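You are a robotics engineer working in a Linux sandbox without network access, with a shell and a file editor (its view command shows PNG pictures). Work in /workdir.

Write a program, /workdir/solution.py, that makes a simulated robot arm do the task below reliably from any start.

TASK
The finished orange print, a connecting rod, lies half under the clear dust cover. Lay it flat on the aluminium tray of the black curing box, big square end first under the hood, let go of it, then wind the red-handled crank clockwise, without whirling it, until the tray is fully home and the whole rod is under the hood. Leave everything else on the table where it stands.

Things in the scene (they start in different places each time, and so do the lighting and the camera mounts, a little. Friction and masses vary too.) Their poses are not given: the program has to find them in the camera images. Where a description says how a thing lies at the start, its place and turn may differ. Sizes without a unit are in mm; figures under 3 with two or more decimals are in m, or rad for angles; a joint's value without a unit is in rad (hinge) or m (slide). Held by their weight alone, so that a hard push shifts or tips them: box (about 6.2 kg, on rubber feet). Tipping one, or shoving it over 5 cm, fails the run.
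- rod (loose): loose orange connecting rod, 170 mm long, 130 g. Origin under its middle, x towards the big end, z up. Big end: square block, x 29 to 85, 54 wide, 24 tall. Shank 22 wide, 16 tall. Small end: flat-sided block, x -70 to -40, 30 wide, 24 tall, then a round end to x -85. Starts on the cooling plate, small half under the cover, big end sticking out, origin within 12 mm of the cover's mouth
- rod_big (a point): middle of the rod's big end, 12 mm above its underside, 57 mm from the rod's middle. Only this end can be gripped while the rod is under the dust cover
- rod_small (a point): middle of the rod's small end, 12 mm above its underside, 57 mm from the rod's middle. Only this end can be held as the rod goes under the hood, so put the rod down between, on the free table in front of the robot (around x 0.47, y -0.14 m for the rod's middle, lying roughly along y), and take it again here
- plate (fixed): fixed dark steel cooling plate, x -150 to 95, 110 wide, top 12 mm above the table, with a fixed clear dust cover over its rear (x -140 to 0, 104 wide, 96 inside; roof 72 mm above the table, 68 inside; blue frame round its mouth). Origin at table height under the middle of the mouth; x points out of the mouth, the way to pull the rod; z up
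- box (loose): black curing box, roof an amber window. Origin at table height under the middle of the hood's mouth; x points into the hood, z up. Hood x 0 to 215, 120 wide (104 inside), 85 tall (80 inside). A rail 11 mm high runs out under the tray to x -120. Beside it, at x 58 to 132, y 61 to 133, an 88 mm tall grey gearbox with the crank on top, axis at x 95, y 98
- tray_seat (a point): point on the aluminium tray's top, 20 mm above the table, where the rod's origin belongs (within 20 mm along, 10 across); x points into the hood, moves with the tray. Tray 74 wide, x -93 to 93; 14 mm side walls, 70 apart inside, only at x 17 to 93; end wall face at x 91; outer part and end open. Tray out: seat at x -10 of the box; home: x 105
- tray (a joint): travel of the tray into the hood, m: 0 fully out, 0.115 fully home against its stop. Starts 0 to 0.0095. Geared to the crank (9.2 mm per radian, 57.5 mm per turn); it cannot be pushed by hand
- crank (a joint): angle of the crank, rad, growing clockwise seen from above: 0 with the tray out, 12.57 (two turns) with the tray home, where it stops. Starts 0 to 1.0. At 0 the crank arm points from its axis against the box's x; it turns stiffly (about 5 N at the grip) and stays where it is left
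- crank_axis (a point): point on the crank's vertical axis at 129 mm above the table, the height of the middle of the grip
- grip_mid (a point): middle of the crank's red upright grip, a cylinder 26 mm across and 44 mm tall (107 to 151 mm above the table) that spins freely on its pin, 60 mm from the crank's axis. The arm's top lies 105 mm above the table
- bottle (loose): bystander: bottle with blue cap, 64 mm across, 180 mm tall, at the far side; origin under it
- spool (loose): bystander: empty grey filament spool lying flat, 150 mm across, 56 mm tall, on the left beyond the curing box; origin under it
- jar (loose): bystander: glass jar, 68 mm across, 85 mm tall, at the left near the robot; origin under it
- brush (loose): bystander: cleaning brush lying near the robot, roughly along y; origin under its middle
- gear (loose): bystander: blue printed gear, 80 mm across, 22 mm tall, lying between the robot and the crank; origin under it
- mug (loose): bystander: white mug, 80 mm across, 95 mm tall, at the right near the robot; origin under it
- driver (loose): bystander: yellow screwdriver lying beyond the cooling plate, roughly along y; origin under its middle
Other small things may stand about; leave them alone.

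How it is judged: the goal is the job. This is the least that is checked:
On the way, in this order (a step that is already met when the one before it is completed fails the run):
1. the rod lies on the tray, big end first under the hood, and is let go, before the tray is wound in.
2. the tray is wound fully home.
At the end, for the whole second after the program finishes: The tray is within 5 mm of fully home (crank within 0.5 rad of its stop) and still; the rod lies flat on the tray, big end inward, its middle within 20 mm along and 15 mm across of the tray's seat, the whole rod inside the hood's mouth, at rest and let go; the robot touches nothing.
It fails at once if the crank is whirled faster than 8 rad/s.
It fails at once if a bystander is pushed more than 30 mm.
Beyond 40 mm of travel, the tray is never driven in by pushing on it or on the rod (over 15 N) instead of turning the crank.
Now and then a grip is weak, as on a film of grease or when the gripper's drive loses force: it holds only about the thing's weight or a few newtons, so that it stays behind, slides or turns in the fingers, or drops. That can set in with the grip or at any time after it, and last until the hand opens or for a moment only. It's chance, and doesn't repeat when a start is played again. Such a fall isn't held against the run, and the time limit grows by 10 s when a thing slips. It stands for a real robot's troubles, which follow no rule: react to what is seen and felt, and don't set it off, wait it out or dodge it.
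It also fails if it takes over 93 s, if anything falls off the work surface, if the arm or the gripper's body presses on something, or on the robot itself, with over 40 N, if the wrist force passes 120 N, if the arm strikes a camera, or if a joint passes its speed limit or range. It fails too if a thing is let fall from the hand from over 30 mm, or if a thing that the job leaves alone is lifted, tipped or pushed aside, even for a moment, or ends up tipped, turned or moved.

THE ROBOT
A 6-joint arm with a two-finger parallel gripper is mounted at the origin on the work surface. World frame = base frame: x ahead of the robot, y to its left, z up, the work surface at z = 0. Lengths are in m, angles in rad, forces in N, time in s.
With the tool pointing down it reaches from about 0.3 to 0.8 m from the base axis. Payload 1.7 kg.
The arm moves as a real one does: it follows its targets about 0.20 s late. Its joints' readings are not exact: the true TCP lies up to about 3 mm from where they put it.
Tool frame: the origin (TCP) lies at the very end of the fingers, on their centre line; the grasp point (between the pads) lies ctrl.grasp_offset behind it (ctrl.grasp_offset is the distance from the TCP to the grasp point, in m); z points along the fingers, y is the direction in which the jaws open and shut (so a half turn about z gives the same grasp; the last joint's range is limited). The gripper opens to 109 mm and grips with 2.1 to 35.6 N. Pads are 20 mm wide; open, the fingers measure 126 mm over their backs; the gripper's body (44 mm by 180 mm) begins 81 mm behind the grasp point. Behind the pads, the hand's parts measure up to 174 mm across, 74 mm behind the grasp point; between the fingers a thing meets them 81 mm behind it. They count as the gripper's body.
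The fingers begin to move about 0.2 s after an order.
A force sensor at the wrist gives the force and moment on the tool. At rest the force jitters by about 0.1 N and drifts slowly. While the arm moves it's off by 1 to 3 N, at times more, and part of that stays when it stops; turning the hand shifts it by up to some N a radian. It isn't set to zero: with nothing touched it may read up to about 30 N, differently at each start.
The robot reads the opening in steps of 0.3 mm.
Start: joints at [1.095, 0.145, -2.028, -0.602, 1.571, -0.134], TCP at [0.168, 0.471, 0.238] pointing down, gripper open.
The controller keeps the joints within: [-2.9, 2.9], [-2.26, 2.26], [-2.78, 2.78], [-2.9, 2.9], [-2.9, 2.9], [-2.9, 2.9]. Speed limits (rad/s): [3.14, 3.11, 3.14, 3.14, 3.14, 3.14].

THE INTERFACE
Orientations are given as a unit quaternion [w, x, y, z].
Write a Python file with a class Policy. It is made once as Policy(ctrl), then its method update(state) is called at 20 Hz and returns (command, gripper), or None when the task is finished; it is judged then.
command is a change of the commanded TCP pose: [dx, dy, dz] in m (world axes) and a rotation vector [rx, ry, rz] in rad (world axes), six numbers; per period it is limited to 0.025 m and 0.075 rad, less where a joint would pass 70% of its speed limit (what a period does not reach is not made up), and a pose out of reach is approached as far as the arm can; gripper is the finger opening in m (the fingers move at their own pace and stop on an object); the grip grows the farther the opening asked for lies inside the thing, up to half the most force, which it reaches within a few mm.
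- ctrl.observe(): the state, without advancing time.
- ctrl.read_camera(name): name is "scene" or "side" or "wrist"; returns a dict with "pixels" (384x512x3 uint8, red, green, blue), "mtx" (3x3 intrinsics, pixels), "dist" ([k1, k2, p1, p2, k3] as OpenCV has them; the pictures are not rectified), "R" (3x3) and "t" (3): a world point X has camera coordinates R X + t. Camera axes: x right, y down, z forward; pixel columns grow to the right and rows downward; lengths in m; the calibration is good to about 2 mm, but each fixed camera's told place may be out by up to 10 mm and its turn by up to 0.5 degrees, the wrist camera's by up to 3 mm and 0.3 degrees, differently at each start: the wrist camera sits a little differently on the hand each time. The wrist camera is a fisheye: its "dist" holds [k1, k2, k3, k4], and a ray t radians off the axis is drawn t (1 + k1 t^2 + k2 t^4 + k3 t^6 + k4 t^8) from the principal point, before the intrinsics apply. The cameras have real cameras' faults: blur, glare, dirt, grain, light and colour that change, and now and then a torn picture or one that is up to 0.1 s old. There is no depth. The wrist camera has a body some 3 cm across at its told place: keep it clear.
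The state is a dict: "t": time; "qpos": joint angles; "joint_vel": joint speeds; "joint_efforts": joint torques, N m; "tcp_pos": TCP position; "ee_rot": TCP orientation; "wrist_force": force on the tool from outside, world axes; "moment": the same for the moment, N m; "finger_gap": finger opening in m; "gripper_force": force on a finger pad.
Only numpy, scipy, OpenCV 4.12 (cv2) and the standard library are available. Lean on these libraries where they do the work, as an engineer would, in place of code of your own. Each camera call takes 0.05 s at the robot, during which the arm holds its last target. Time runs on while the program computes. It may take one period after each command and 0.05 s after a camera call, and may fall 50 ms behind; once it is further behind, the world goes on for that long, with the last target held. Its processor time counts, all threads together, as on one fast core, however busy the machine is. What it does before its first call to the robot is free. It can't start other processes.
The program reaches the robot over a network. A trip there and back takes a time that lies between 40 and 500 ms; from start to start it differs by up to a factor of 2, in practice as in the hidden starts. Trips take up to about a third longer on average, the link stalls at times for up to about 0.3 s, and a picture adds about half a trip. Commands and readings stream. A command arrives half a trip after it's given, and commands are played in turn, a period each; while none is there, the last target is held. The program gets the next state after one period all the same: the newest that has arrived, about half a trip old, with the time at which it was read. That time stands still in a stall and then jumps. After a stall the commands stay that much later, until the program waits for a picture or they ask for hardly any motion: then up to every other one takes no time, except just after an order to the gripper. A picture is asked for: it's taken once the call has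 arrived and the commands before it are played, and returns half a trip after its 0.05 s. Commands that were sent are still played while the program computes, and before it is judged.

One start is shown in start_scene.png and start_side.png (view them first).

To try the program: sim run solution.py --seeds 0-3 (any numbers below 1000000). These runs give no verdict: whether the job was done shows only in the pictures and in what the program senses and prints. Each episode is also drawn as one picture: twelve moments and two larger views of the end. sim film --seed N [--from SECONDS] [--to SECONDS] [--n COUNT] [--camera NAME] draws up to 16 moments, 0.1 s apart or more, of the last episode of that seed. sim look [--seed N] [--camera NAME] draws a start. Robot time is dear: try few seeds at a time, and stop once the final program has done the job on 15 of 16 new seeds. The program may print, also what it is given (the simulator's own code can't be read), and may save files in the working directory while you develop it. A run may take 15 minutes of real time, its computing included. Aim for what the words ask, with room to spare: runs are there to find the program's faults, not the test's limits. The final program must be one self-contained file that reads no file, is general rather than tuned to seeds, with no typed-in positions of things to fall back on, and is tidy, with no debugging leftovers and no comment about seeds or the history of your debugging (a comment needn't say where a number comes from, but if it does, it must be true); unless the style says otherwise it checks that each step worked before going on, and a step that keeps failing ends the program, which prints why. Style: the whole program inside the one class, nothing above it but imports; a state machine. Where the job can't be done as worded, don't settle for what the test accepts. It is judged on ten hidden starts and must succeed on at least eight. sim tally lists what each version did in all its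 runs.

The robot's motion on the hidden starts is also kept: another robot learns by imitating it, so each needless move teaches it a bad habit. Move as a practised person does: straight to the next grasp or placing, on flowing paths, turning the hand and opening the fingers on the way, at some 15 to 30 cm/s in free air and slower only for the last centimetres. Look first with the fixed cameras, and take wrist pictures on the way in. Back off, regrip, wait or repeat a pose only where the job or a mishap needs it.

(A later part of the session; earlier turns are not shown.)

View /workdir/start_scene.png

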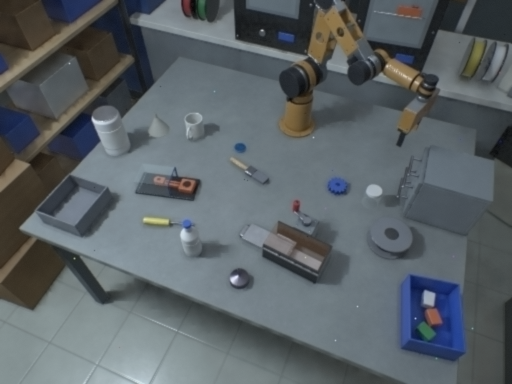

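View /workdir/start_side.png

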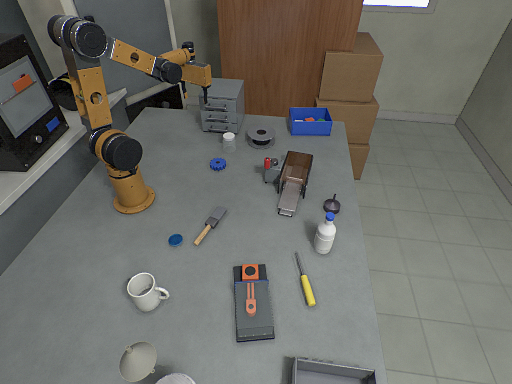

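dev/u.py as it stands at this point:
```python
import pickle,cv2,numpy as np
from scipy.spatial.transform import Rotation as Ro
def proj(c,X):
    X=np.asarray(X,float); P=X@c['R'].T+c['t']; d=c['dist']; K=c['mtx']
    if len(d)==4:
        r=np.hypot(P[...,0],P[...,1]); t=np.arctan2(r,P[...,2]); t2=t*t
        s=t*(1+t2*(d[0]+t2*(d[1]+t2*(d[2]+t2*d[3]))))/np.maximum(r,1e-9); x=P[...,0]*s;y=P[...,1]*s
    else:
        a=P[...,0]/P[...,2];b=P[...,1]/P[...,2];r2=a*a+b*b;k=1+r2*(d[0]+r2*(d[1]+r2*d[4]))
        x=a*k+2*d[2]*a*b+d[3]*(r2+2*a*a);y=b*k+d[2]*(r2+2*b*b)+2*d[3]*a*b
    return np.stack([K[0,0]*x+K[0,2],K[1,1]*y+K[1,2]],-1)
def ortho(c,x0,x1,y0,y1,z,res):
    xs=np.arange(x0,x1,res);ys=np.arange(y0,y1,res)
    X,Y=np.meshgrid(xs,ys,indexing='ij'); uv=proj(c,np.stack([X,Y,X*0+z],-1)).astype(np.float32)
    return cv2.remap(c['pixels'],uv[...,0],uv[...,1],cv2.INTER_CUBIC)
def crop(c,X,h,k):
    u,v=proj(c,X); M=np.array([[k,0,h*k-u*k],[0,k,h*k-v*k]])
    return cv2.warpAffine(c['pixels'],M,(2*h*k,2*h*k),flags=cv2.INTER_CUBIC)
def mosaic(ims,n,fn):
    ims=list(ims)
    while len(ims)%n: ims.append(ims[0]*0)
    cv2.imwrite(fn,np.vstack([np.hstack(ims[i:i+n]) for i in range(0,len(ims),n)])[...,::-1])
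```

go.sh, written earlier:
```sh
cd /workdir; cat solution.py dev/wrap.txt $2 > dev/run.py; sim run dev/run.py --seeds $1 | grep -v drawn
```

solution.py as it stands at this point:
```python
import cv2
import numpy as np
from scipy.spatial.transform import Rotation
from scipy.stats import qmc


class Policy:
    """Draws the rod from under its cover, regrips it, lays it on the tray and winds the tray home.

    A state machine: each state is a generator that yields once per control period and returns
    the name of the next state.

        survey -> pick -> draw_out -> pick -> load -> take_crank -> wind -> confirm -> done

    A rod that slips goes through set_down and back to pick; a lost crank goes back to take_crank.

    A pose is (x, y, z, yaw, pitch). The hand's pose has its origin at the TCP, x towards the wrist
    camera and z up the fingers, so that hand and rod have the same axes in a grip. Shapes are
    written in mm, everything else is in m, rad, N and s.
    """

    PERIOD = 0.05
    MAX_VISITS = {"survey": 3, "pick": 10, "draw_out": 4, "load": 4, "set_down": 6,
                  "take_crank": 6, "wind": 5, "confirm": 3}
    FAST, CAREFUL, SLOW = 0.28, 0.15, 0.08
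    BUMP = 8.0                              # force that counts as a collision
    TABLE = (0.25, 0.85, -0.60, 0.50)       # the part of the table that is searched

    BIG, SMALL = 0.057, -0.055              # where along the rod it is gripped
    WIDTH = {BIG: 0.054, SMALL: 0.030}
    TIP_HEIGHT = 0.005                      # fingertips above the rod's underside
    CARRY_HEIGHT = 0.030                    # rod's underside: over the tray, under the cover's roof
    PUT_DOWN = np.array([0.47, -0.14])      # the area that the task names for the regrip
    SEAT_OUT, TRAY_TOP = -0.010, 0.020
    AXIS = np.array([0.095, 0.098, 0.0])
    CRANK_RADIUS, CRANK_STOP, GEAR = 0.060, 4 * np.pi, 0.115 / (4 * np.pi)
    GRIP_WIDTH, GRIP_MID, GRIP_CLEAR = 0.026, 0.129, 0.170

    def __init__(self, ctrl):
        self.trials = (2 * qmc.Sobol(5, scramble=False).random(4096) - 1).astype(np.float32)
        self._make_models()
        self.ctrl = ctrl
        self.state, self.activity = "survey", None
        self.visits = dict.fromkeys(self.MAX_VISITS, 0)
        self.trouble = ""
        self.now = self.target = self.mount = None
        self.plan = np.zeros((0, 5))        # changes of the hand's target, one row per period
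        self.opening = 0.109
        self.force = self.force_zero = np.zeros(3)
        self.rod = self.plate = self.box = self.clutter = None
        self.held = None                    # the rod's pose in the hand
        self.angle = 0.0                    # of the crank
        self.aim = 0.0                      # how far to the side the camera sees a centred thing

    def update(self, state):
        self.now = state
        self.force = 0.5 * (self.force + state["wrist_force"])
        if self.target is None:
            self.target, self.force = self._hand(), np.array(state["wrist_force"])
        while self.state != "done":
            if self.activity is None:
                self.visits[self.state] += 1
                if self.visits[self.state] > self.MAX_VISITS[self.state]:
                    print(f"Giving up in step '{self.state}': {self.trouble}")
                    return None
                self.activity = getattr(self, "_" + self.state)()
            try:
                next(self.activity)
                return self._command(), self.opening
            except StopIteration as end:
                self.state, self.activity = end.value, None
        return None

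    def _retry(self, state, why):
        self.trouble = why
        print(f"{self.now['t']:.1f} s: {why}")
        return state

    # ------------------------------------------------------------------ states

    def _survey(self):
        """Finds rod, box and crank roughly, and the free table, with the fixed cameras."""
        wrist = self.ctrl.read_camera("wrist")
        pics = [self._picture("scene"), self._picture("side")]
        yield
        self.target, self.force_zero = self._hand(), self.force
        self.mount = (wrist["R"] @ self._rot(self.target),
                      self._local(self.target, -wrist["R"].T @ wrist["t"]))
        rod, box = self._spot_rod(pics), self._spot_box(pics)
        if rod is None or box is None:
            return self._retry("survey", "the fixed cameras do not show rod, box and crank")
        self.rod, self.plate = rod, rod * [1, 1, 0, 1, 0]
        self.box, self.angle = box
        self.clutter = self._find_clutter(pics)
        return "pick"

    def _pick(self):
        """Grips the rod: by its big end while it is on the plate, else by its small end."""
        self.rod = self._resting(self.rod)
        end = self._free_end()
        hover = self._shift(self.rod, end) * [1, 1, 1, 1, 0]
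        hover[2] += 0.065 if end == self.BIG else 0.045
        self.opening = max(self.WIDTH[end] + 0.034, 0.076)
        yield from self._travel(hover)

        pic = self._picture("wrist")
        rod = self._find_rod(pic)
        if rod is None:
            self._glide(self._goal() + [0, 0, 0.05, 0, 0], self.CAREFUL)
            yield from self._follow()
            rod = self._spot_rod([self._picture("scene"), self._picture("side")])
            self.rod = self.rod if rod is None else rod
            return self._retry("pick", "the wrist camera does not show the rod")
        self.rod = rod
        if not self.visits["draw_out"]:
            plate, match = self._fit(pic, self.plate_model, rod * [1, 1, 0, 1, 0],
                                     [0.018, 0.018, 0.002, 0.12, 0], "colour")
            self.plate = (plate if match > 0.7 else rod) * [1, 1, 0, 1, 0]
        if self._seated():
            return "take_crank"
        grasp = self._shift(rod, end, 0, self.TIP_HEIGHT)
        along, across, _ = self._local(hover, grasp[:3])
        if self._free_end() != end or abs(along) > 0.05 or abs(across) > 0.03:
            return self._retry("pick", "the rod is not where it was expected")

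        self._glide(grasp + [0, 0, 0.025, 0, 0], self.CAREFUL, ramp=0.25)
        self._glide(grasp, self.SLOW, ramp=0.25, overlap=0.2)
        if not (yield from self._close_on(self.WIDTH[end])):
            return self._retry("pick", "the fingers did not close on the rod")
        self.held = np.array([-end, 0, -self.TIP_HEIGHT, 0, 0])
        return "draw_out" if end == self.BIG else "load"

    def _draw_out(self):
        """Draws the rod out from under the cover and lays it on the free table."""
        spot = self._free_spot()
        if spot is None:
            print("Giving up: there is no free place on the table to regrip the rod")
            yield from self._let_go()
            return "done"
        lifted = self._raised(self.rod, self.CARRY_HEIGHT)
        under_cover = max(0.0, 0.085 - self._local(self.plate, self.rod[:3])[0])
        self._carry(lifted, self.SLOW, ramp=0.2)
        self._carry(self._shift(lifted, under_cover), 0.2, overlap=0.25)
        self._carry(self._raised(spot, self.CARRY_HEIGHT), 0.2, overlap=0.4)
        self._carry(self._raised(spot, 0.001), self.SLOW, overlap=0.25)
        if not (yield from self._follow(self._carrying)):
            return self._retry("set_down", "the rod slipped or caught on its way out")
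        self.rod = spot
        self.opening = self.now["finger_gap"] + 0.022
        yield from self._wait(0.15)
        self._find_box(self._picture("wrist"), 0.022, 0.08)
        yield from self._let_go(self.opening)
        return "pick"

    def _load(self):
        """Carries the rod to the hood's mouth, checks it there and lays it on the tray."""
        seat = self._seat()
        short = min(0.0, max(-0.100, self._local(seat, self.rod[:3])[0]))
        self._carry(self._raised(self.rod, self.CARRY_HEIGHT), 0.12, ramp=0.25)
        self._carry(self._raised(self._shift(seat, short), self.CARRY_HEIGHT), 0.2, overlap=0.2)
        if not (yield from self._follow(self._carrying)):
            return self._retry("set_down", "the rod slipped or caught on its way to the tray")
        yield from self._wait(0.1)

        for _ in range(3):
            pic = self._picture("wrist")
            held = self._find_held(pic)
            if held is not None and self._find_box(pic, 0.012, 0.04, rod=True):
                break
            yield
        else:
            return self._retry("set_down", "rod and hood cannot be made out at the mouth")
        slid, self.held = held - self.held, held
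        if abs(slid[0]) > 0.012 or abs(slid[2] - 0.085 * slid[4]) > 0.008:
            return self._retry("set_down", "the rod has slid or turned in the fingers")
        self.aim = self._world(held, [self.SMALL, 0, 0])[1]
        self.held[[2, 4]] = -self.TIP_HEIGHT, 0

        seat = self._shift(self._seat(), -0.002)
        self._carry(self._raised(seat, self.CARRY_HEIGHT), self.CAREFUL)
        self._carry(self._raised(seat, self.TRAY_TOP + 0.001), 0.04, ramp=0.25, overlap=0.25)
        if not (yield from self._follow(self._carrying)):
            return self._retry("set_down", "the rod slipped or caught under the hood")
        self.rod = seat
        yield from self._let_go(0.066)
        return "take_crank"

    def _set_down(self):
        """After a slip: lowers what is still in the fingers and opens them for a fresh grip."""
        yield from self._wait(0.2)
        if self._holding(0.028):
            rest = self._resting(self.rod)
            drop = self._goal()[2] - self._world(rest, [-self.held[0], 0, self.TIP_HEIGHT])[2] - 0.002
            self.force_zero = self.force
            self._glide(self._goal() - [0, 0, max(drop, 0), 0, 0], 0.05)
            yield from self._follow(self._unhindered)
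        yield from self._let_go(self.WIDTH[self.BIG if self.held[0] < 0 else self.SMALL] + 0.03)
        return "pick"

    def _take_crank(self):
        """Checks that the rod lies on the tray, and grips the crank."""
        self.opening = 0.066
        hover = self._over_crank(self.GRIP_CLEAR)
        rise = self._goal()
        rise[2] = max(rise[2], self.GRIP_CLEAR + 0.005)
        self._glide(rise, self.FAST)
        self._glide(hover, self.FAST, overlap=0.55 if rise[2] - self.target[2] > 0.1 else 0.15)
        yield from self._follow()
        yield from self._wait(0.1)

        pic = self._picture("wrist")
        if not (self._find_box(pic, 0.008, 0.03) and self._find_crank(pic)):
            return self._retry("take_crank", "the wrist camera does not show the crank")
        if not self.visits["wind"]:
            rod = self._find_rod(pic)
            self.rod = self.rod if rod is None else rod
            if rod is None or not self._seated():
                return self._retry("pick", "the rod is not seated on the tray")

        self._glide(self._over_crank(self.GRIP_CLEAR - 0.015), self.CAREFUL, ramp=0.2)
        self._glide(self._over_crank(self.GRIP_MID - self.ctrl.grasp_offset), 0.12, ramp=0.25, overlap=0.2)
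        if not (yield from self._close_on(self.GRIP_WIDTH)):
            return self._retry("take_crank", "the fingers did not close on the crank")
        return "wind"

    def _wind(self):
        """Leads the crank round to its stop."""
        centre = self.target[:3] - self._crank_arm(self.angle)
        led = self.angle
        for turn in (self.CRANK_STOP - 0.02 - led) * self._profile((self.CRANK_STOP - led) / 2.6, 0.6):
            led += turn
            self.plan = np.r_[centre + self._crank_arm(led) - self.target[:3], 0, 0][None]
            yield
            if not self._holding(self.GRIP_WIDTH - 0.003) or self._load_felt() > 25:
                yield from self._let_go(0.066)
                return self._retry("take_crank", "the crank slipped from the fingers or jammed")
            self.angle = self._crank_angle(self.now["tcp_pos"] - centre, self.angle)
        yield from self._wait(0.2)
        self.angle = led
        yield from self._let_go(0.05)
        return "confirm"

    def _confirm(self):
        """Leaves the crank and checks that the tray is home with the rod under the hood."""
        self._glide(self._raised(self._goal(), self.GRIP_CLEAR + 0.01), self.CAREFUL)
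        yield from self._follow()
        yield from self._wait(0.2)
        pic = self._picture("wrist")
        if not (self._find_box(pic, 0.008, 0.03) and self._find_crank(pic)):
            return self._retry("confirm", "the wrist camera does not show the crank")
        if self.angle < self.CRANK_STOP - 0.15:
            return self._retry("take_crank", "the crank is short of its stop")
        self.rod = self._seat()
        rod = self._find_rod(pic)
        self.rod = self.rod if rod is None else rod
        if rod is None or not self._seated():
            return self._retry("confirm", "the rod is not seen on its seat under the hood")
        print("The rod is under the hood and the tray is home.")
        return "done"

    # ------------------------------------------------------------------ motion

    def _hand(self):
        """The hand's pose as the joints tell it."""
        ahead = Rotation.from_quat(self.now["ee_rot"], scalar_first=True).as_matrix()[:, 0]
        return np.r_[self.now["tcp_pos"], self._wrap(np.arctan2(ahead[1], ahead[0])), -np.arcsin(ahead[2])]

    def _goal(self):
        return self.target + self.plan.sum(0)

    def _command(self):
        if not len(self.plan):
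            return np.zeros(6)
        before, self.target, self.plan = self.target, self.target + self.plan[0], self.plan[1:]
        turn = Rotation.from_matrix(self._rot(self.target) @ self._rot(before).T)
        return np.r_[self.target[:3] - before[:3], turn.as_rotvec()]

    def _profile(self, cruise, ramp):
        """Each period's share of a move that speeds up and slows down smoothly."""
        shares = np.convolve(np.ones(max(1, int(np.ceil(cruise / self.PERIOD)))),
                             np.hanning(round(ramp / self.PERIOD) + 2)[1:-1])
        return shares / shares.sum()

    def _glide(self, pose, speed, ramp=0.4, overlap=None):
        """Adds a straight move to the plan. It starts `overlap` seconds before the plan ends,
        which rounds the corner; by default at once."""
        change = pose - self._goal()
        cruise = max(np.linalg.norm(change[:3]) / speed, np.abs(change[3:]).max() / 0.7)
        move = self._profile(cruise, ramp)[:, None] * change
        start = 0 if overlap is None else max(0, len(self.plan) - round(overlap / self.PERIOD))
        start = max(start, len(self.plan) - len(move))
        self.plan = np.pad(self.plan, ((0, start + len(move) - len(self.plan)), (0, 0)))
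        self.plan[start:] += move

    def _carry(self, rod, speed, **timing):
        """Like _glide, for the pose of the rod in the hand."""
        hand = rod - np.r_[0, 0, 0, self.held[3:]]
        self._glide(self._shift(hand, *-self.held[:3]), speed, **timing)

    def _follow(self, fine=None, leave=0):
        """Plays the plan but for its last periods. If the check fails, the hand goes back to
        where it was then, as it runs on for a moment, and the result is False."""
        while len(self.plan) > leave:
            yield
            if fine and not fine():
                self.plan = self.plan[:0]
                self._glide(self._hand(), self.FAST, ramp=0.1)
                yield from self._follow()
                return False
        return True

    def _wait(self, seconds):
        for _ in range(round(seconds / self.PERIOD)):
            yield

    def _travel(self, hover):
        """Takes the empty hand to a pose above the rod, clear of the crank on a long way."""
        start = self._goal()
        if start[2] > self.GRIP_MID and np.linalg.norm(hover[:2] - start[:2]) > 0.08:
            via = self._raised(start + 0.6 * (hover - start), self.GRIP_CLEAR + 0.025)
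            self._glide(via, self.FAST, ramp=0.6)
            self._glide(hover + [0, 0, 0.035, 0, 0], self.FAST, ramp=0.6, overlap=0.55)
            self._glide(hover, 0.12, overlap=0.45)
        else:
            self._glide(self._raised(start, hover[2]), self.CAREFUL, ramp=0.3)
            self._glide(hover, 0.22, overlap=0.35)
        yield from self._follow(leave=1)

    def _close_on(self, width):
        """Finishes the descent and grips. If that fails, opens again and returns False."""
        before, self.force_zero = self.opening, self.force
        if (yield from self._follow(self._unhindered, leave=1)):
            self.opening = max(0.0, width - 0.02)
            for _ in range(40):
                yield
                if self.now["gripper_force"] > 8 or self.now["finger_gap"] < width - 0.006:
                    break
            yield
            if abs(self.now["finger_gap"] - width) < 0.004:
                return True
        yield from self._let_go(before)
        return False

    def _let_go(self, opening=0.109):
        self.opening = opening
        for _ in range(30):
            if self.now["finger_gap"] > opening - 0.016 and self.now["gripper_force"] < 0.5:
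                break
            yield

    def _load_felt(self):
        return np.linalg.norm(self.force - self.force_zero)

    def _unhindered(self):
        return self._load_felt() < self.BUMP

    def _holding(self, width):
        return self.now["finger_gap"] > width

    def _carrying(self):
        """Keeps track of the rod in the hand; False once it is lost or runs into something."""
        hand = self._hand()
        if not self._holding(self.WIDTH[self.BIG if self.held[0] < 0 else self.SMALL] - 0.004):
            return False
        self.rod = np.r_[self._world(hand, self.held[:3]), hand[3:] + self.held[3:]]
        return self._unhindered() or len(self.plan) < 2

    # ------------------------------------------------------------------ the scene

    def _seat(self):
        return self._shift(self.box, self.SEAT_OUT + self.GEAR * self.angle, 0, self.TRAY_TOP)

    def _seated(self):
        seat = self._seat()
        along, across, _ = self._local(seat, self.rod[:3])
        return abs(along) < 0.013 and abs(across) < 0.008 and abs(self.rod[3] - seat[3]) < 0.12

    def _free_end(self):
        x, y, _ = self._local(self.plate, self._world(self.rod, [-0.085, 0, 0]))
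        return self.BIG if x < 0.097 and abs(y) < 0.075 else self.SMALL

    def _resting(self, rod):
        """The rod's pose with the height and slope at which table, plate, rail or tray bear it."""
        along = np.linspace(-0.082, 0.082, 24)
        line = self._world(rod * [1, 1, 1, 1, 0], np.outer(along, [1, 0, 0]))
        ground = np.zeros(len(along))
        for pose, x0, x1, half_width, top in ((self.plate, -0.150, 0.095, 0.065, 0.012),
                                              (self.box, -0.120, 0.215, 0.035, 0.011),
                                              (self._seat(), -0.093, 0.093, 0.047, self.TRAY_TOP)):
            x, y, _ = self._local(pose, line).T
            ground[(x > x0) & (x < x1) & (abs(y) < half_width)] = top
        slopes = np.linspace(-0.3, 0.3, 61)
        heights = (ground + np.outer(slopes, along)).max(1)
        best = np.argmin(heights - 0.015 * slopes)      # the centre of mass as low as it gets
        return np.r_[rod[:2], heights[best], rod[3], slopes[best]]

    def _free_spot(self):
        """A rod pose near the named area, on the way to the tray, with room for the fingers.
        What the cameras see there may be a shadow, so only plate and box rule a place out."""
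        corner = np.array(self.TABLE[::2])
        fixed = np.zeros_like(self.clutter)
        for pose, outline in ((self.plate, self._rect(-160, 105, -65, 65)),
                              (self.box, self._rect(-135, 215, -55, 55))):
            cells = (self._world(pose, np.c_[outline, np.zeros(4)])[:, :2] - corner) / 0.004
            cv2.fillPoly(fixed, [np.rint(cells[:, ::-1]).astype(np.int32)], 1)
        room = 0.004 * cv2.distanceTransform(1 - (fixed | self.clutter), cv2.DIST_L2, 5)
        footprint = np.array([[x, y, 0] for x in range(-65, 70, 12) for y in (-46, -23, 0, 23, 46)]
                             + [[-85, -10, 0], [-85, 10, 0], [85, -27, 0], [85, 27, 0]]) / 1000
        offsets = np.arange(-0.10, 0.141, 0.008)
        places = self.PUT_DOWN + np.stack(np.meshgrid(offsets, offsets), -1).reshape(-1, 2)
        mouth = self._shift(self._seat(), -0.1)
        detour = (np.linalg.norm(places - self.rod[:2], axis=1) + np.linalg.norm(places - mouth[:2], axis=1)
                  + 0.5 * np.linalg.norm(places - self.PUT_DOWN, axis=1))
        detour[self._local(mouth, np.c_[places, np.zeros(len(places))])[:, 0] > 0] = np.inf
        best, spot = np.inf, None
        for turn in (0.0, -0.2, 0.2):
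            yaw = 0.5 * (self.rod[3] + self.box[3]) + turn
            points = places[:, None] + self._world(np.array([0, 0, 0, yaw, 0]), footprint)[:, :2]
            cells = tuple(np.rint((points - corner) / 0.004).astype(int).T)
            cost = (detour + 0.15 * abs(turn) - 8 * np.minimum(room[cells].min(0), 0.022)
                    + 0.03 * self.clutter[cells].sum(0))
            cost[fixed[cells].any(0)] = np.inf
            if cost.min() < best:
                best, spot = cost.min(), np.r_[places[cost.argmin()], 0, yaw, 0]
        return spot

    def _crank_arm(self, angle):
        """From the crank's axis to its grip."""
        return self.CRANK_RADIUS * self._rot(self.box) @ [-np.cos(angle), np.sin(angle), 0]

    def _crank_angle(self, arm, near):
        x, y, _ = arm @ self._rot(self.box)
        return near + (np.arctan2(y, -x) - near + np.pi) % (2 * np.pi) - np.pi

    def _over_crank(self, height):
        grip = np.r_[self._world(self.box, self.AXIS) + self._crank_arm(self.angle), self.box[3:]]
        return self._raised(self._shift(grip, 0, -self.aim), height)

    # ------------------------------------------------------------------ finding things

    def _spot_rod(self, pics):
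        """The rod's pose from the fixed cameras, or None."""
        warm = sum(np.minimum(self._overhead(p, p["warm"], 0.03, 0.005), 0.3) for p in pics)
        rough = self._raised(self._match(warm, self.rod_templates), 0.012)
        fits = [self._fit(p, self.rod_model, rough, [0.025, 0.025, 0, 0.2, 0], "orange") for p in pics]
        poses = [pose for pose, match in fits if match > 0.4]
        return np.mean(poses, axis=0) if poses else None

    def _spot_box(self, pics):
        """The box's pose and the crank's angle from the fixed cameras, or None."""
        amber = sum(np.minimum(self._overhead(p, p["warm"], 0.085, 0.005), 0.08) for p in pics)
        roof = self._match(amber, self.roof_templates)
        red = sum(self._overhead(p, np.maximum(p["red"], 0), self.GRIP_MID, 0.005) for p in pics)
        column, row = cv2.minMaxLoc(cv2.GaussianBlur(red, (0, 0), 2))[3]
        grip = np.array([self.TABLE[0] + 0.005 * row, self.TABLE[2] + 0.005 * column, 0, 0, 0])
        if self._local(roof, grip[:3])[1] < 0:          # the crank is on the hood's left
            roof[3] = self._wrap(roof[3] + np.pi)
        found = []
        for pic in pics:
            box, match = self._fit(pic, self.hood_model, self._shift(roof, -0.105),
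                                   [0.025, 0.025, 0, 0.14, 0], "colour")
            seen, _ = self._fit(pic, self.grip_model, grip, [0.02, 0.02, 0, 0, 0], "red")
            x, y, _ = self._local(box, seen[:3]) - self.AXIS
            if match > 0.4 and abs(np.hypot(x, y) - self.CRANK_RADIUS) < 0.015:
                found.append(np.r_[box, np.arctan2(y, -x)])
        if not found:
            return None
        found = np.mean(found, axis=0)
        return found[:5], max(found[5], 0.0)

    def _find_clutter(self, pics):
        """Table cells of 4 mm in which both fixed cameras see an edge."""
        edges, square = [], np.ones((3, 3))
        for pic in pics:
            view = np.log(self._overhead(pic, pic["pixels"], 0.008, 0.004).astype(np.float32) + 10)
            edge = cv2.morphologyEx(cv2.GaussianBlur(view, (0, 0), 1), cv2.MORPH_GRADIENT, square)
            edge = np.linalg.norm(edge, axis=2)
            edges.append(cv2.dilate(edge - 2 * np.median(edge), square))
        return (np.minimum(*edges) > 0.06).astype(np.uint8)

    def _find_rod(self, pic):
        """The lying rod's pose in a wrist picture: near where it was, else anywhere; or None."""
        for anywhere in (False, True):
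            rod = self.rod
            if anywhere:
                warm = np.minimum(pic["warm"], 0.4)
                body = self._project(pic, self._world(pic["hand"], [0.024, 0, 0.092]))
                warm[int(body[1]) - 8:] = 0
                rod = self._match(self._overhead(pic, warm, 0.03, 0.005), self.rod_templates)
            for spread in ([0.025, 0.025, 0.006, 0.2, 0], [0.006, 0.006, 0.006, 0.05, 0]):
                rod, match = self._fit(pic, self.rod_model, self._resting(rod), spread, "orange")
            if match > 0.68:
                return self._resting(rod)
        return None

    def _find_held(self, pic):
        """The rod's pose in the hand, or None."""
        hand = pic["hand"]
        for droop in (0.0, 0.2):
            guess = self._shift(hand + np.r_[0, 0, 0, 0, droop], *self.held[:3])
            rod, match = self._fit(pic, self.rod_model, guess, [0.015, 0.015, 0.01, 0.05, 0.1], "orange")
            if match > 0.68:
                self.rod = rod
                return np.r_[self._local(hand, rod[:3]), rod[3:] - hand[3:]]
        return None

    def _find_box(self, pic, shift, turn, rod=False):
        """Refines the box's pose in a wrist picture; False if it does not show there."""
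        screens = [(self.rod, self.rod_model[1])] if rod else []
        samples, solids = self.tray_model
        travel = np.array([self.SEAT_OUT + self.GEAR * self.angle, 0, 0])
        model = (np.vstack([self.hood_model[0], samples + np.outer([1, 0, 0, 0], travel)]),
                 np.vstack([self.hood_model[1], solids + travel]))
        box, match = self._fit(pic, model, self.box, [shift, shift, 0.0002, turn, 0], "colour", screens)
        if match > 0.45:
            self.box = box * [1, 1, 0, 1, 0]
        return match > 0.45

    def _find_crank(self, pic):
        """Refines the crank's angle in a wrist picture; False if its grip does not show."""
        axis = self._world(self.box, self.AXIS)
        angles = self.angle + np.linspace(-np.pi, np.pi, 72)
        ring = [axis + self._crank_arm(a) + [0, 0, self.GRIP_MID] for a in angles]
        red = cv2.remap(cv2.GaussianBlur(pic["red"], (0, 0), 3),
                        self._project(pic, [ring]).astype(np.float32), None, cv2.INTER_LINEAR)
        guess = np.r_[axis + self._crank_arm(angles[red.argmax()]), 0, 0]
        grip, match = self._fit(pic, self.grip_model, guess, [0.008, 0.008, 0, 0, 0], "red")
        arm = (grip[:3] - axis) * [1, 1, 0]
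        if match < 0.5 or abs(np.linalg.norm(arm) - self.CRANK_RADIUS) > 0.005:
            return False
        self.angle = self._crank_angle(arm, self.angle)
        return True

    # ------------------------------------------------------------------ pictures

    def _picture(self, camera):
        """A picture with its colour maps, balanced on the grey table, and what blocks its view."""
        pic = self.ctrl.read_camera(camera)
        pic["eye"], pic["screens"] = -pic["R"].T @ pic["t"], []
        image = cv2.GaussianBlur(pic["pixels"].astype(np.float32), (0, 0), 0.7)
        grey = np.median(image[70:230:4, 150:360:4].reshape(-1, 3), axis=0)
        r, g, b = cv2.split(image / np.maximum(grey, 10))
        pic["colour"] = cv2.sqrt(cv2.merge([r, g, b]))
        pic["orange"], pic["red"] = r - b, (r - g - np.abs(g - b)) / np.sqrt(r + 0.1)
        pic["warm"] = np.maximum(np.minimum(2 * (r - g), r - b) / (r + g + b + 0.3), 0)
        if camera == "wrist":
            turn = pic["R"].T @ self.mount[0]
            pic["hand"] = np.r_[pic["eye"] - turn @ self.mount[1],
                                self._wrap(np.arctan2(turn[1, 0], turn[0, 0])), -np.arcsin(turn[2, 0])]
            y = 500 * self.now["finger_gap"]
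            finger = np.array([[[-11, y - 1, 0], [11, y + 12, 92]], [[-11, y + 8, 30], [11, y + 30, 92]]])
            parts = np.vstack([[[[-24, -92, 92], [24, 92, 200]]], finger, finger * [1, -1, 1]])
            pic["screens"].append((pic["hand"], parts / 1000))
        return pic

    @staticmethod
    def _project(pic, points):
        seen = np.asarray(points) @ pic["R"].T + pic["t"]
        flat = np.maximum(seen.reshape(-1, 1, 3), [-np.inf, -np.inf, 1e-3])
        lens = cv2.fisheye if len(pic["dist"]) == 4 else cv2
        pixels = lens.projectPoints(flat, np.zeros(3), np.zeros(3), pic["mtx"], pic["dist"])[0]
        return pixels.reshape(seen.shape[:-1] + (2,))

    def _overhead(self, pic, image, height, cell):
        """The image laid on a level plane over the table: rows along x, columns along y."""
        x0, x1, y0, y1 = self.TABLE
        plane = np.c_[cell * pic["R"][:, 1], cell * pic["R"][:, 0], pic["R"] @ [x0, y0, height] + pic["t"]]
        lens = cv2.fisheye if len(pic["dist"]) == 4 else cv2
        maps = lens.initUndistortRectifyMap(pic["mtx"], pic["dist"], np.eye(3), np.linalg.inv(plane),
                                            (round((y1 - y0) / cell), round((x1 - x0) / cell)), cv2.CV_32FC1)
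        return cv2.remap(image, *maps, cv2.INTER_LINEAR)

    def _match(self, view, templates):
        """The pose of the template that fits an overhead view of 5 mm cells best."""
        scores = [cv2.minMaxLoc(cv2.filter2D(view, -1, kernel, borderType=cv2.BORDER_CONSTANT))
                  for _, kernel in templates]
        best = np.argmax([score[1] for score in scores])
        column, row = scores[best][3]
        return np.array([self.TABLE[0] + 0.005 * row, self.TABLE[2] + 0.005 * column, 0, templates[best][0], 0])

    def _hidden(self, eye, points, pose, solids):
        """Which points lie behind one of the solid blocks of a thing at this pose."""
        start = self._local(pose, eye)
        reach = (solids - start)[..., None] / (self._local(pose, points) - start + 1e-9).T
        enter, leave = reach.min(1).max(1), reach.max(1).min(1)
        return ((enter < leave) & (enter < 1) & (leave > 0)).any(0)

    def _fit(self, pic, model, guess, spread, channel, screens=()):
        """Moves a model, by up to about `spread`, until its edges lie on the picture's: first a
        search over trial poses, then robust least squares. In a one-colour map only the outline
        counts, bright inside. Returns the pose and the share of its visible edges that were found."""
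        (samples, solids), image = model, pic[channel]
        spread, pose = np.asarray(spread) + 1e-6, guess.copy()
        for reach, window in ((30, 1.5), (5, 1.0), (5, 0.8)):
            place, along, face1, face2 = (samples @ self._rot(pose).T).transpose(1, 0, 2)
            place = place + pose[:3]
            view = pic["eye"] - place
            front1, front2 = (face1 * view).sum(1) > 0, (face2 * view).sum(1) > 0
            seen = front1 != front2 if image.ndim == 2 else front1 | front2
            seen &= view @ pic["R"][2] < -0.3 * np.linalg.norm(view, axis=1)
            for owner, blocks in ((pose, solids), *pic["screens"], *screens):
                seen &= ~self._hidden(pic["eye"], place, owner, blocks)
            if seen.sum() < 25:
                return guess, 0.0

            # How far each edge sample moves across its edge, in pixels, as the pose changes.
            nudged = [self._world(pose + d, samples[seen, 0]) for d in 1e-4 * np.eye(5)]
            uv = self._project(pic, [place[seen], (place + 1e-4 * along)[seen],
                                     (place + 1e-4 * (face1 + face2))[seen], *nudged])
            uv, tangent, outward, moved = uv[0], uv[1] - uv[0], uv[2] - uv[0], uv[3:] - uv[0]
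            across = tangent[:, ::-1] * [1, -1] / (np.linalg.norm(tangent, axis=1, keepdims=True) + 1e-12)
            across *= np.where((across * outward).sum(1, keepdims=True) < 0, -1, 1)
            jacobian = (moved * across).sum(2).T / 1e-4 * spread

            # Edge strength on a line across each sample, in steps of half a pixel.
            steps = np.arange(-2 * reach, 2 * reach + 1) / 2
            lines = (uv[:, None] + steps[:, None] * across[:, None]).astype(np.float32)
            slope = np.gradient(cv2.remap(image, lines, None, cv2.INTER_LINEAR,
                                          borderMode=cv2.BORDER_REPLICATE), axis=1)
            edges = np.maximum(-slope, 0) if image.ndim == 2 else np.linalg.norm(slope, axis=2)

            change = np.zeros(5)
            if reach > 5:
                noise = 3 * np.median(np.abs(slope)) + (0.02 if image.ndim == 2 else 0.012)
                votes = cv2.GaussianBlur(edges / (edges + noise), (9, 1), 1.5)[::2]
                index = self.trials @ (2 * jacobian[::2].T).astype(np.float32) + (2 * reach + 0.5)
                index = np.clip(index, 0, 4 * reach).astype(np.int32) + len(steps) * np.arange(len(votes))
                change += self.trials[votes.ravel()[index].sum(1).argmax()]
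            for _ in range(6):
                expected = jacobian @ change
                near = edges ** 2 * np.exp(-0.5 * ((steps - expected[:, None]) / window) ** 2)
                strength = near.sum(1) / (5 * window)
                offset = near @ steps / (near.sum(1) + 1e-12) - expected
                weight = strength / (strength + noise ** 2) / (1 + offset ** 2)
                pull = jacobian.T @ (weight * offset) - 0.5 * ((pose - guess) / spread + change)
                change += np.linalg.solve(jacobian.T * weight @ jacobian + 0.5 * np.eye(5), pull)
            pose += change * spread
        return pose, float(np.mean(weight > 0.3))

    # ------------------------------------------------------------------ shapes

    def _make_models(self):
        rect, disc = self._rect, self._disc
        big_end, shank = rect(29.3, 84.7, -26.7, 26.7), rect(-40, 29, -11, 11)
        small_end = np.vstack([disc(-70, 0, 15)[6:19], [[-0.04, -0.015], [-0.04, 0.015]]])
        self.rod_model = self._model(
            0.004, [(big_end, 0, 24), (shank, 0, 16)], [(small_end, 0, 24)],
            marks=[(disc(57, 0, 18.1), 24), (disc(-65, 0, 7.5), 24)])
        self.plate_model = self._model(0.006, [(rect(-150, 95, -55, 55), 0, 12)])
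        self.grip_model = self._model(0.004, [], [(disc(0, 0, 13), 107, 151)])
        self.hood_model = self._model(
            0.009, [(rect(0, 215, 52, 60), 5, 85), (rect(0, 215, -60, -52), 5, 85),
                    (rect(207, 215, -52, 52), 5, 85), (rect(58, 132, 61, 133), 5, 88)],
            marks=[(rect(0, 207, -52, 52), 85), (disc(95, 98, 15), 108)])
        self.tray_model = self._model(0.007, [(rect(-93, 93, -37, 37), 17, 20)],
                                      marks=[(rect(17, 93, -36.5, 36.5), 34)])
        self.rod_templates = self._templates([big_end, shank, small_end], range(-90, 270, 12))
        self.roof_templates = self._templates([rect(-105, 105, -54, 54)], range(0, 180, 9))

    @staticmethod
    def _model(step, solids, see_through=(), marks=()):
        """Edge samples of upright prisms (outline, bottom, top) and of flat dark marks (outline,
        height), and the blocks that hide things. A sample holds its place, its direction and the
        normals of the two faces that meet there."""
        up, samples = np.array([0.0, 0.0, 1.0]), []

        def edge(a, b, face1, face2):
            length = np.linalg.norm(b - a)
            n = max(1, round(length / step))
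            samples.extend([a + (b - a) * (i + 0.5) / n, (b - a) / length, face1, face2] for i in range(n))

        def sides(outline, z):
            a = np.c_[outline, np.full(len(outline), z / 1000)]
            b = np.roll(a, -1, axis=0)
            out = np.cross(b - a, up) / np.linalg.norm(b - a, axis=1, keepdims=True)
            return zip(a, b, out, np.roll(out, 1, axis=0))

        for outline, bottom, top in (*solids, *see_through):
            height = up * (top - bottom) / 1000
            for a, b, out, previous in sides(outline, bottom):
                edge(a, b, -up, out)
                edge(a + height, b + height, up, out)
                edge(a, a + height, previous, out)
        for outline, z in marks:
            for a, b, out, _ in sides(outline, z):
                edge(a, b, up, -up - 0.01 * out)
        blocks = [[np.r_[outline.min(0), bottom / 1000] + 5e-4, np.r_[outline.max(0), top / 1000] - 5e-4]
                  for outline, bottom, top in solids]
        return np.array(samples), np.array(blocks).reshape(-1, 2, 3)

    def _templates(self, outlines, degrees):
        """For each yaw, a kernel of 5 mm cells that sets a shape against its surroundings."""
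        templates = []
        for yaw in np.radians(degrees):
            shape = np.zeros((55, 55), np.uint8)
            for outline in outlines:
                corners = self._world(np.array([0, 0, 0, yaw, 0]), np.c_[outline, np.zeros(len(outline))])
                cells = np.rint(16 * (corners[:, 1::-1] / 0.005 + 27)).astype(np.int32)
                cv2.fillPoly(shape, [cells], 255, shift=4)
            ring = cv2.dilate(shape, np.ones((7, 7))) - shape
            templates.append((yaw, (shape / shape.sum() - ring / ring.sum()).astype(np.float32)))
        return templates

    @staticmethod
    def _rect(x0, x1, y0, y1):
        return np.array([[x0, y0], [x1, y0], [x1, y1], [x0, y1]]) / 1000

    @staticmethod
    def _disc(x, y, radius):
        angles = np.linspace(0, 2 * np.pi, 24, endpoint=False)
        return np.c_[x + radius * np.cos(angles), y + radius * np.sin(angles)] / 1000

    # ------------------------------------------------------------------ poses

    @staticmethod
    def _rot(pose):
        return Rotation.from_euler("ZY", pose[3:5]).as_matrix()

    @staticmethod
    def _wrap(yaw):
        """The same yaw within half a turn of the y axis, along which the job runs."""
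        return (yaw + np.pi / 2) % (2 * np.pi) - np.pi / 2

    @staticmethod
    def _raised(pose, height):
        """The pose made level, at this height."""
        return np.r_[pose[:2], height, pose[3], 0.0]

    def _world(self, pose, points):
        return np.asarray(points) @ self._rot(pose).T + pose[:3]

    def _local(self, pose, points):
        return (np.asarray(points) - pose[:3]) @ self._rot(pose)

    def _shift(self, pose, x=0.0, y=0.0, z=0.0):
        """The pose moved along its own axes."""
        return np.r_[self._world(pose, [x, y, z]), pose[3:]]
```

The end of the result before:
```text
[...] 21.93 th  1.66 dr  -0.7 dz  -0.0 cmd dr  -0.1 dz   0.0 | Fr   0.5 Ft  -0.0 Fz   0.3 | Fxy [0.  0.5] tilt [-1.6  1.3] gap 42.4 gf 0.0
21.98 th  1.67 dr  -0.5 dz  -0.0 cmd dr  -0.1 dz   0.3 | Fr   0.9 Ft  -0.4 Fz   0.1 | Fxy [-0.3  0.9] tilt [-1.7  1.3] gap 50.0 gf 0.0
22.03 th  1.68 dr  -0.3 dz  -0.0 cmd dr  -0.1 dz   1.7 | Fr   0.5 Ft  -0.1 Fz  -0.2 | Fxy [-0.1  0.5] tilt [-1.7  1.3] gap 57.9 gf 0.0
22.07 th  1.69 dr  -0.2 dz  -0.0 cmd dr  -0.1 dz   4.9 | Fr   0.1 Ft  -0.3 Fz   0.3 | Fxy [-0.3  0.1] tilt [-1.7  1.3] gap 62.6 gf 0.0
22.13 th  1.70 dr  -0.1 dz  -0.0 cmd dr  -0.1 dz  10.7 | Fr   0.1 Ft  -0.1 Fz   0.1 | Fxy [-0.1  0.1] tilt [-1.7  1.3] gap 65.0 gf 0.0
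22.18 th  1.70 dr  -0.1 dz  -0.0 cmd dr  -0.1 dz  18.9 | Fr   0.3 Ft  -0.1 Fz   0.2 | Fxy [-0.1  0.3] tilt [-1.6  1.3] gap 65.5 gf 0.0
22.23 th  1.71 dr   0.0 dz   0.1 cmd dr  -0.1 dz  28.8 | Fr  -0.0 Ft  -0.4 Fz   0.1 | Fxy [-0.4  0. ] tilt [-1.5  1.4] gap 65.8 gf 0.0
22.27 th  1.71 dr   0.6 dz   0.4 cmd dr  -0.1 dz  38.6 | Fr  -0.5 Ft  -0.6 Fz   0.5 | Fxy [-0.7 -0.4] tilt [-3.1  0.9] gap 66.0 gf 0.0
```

```bash
cd /workdir; python3 - <<'E'
s=open('solution.py').read()
a=s.index('    def _wind'); b=s.index('    def _confirm')
s=s[:a]+'''    def _wind(self):
        """Leads the crank round to its stop. The circle gives way to any force across it."""
        centre, scale, led = self.now["tcp_pos"] - self._crank_arm(self.angle), 1.0, self.angle
        for turn in (self.CRANK_STOP - led) * self._profile((self.CRANK_STOP - led) / self.WIND_SPEED, 0.8):
            led += turn
            self.plan = np.r_[centre + scale * self._crank_arm(led) - self.target[:3], 0, 0][None]
            yield
            if not self._holding(self.GRIP_WIDTH - 0.003) or self._load_felt() > 35:
                yield from self._let_go(0.066)
                return self._retry("take_crank", "the crank slipped from the fingers or jammed")
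            self.angle = self._crank_angle(self.now["tcp_pos"] - centre, self.angle)
            if self.fresh:
                force = self.now["wrist_force"] - self.force_zero
                outward = self._crank_arm(self.angle) / self.CRANK_RADIUS
                centre += self.GIVE * ((force @ outward) * outward + [0, 0, 0.7 * force[2]])
                scale += 0.25 * self.GIVE * (force @ outward) / self.CRANK_RADIUS
        yield from self._wait(0.1)
        self.angle = led
        yield from self._let_go(0.05)
        return "confirm"

'''+s[b:]
s=s.replace("0.129, 0.170\n","0.129, 0.170\n    WIND_SPEED = 2.5\n    GIVE = 1.2e-5                           # m per N and period\n")
s=s.replace("        self.now = state\n","        self.fresh = self.now is None or state[\"t\"] > self.now[\"t\"]\n        self.now = state\n")
open('solution.py','w').write(s)
E
cat > dev/crank.txt <<'E'
    SQ=None
    def _pick(s):
        s.visits['wind']=1
        s._glide(s._over_crank(0.2),0.3); yield from s._follow()
        s._find_box(s._picture('wrist'),0.025,0.08)
        return 'take_crank'
    def _find_rod(s,pic): return s.rod
    def _wind(s):
        if s.SQ: s.opening=s.now['finger_gap']-s.SQ
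        return (yield from super()._wind())
E
cat > dev/ws.py <<'E'
import sys;from u import *
np.set_printoptions(suppress=True,linewidth=220,precision=0)
for fn in sys.argv[1:]:
    L=pickle.load(open(fn,'rb'))['log'];idx=[i for i,l in enumerate(L) if l['state']=='wind']
    if not idx: continue
    i0=idx[0];F0=np.mean([l['wrist_force'] for l in L[i0-8:i0-4]],0);o=[]
    for i in idx:
        l=L[i];R=Ro.from_euler('z',l['box'][3]).as_matrix();th=l['angle'];f=(l['wrist_force']-F0)@R
        o.append([th,f@[-np.cos(th),np.sin(th),0],f@[np.sin(th),np.cos(th),0],f[2],l['gripper_force'],l['finger_gap']*1e3])
    o=np.array(o);print(fn,'rms r',o[:,1].std().round(1),'max',np.abs(o[:,1:4]).max(0))
    for n,r in zip(['th','Fr','Ft','Fz','gf'],o.T): print(n,' '.join(f'{x:3.0f}' for x in r[::3]),'|',' '.join(f'{x:3.0f}' for x in r[-12:]))
E
bash dev/go.sh 1-2 dev/crank.txt; python3 dev/ws.py data/r_1177.pkl data/r_1519.pkl
cp dev/crank.txt dev/c2.txt; echo "    SQ=0.0015" >> dev/c2.txt;bash dev/go.sh 1-2 dev/c2.txt; python3 dev/ws.py data/r_1177.pkl data/r_1519.pkl
```

```text
seed 1: ran (13.35 s, 0.12 s of it while the program computed)
  peaks (forces smoothed over 0.04 s; joint_speed as a share of its limit): {'wrist_N': 35.04, 'joint_speed': 0.31}
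  printed:
    The rod is under the hood and the tray is home.
    survey@0.0 pick@0.4 take_crank@2.5 wind@4.8 confirm@10.9 done@11.9
    angle-stop 0.03 rod-seat [0. 0. 0.] aim 0.0
    /workdir/data/r_1177.pkl
seed 2: ran (13.13 s)
  peaks (forces smoothed over 0.04 s; joint_speed as a share of its limit): {'wrist_N': 34.37, 'joint_speed': 0.23}
  printed:
    The rod is under the hood and the tray is home.
    survey@0.0 pick@0.5 take_crank@2.2 wind@4.6 confirm@10.7 done@11.6
    angle-stop 0.02 rod-seat [0. 0. 0.] aim 0.0
    /workdir/data/r_1519.pkl
2 run
data/r_1177.pkl rms r 11.8 max [28. 10. 22.]
th   0   0   0   0   1   1   1   1   2   2   3   3   3   4   4   4   5   5   6   6   6   7   7   7   8   8   9   9   9  10  10  10  11  11  11  12  12  12  13  13  13 |  12  12  12  13  13  13  13  13  13  13  13  13
Fr  -1   0   3   4   4   6  10  15 -14   1   5   5  -2   4  11  19  14  15  17  17  16  10  18  24  25  21  26  24  23  13  15  20  18  -9 -11  -7  -8 -10 -10 -10 -10 |  -9 -10 -10 -11 -10 -11 -10 -10 -10 -10 -10  -1
Ft  -2  -1  -2  -5  -5  -4  -4  -4  -5  -4  -6  -5  -5  -6  -6  -6  -5  -5  -5  -6  -6  -5  -7  -5  -8  -8  -8  -8  -6  -5  -5  -5  -3  -5  -6  -6  -5  -5  -5  -5  -5 |  -5  -5  -5  -5  -5  -5  -5  -5  -5  -5  -5  -0
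Fz   1   2   3   5   5   6  11  15 -16  -2   0   1   1  -2  -5 -12  -8  -2  -3  -0   3   6  12  21  22  13  14   6  -2  -5 -10 -15 -15  14  10   6   3  -0  -1  -1  -1 |   1  -0   0  -1  -1  -1  -1  -1  -1  -1  -1  -0
gf  18  18  18  18  18  18  18  18  18  18  18  18  18  18  18  18  18  18  18  18  18  18  18  18  18  18  18  18  18  18  18  18  18  18  18  18  18  18  18  18  18 |  18  18  18  18  18  18  18  18  18  18  18   0
data/r_1519.pkl rms r 10.7 max [26.  8. 23.]
th   0   0   0   0   1   1   1   1   2   2   3   3   3   4   4   4   5   5   6   6   6   7   7   7   8   8   9   9   9  10  10  10  11  11  11  12  12  12  13  13  13 |  12  12  12  12  13  13  13  13  13  13  13  13
Fr   1   3   3   2   4  22  24  25  23  21  22  13  22  19  19   1   4   8   9   7   1   7  19  -0   2   4   3  -4  -8  -5  -0   5  -3   1   3   1  -1 -12 -15 -14 -13 |  -9 -12 -14 -14 -15 -15 -15 -14 -14 -14 -13   0
Ft   4   4   4   1  -6  -7  -8  -7  -7  -8  -7  -6  -6  -4  -6  -5  -4  -6  -5  -5  -6  -5  -5  -5  -6  -5  -5  -5  -5  -5  -5  -5  -5  -4  -5  -5  -5  -5  -4  -4  -2 |  -5  -5  -5  -5  -4  -4  -4  -4  -4  -4  -2  -0
Fz   5   8   8   8   8  21  20  17  12   4  -1  -5 -12 -14 -16   8   2   1   2   0   1   3  15  -8  -4  -2  -1  -2   1   2  -1 -10   6   1  -1  -3  -1  -5  -7  -7  -4 |  -4  -5  -6  -7  -7  -8  -7  -7  -7  -7  -4  -0
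gf  18  18  18  18  18  18  18  18  18  18  18  18  18  18  18  18  18  18  18  18  18  18  18  18  18  18  18  18  18  18  18  18  18  18  18  18  18  18  18  18   6 |  18  18  18  18  18  18  18  18  18  18   6   0
seed 1: ran (13.23 s)
  peaks (forces smoothed over 0.04 s; joint_speed as a share of its limit): {'wrist_N': 34.88, 'joint_speed': 0.31}
  printed:
    The rod is under the hood and the tray is home.
    survey@0.0 pick@0.4 take_crank@2.4 wind@4.7 confirm@10.8 done@11.8
    angle-stop 0.03 rod-seat [0. 0. 0.] aim 0.0
    /workdir/data/r_1177.pkl
seed 2: ran (13.22 s, 0.07 s of it while the program computed)
  peaks (forces smoothed over 0.04 s; joint_speed as a share of its limit): {'wrist_N': 34.31, 'joint_speed': 0.23}
  printed:
    The rod is under the hood and the tray is home.
    survey@0.0 pick@0.5 take_crank@2.2 wind@4.6 confirm@10.8 done@11.7
    angle-stop 0.019 rod-seat [0. 0. 0.] aim 0.0
    /workdir/data/r_1519.pkl
2 run
data/r_1177.pkl rms r 11.8 max [28. 10. 24.]
th   0   0   0   0   0   1   1   1   2   2   3   3   3   4   4   4   5   5   5   6   6   7   7   7   8   8   9   9   9  10  10  10  11  11  11  12  12  12  13  13  13 |  12  12  12  13  13  13  13  13  13  13  13  13
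Fr   0  -0   3   4   4   6  10  15 -13  -3   5   7  -0   2  11  20  15  15  17  17  19  11  17  24  26  21  27  24  24  13  16  19  18  -8 -10  -8  -7  -9 -11 -10 -10 |  -9  -9 -10 -10 -11 -10 -10 -10 -10 -10 -10  -0
Ft  -1  -1  -2  -5  -5  -6  -6  -5  -5  -5  -5  -5  -5  -5  -6  -5  -6  -4  -6  -6  -6  -6  -5  -7  -9  -9  -9  -7  -7  -5  -4  -4  -4  -6  -5  -5  -5  -6  -5  -5  -5 |  -5  -6  -5  -5  -5  -5  -5  -5  -5  -5  -5  -0
Fz   1   2   3   6   6   7  11  15 -17  -3   2   1   1   1  -6 -13  -9  -2  -3  -2   4   5  11  19  22  13  13   5  -3  -7  -9 -15 -14  13  11   5   3  -0  -1  -1  -1 |   1  -0  -1  -1  -1  -1  -2  -1  -1  -1  -1   0
gf  18  18  18  18  18  18  18  18  18  18  18  18  18  18  18  18  18  18  18  18  18  18  18  18  18  18  18  18  18  18  18  18  18  18  18  18  18  18  18  18  18 |  18  18  18  18  18  18  18  18  18  18  18   0
data/r_1519.pkl rms r 10.7 max [27.  8. 23.]
th   0   0   0   0   1   1   1   1   2   2   3   3   3   4   4   4   5   5   6   6   6   7   7   7   8   8   9   9   9  10  10  10  11  11  12  12  12  12  13  13  13 |  12  12  12  13  13  13  13  13  13  13  13  13
Fr   2   3   3   2   4  23  26  25  24  22  22  13  21  18  20  -0   4   7   7   7   2   7  19  -0   3   4   5  -4  -7  -6  -1   3  -3   1   3  -2  -1 -10 -15 -15 -15 | -10 -12 -13 -15 -15 -15 -15 -15 -14 -15  -0  -0
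Ft   4   4   4   1  -5  -5  -7  -7  -7  -7  -7  -6  -6  -6  -5  -5  -6  -5  -4  -5  -5  -4  -5  -4  -5  -5  -4  -5  -6  -5  -4  -5  -5  -4  -5  -5  -5  -4  -3  -3  -4 |  -4  -4  -5  -3  -3  -4  -3  -4  -4  -4   0   0
Fz   5   8   8   8   8  21  21  16  11   3  -2  -6 -11 -14 -15   8   2   0  -1   0   0   3  15  -7  -4  -3  -2  -2   3   3  -2  -8   6   1  -2  -2  -1  -5  -7  -8  -7 |  -5  -6  -7  -7  -7  -8  -8  -7  -7  -7  -0  -0
gf  18  18  18  18  18  18  18  18  18  18  18  18  18  18  18  18  18  18  18  18  18  18  18  18  18  18  18  18  18  18  18  18  18  18  18  18  18  18  18  18  18 |  18  18  18  18  18  18  18  18  18  18   0   0
```

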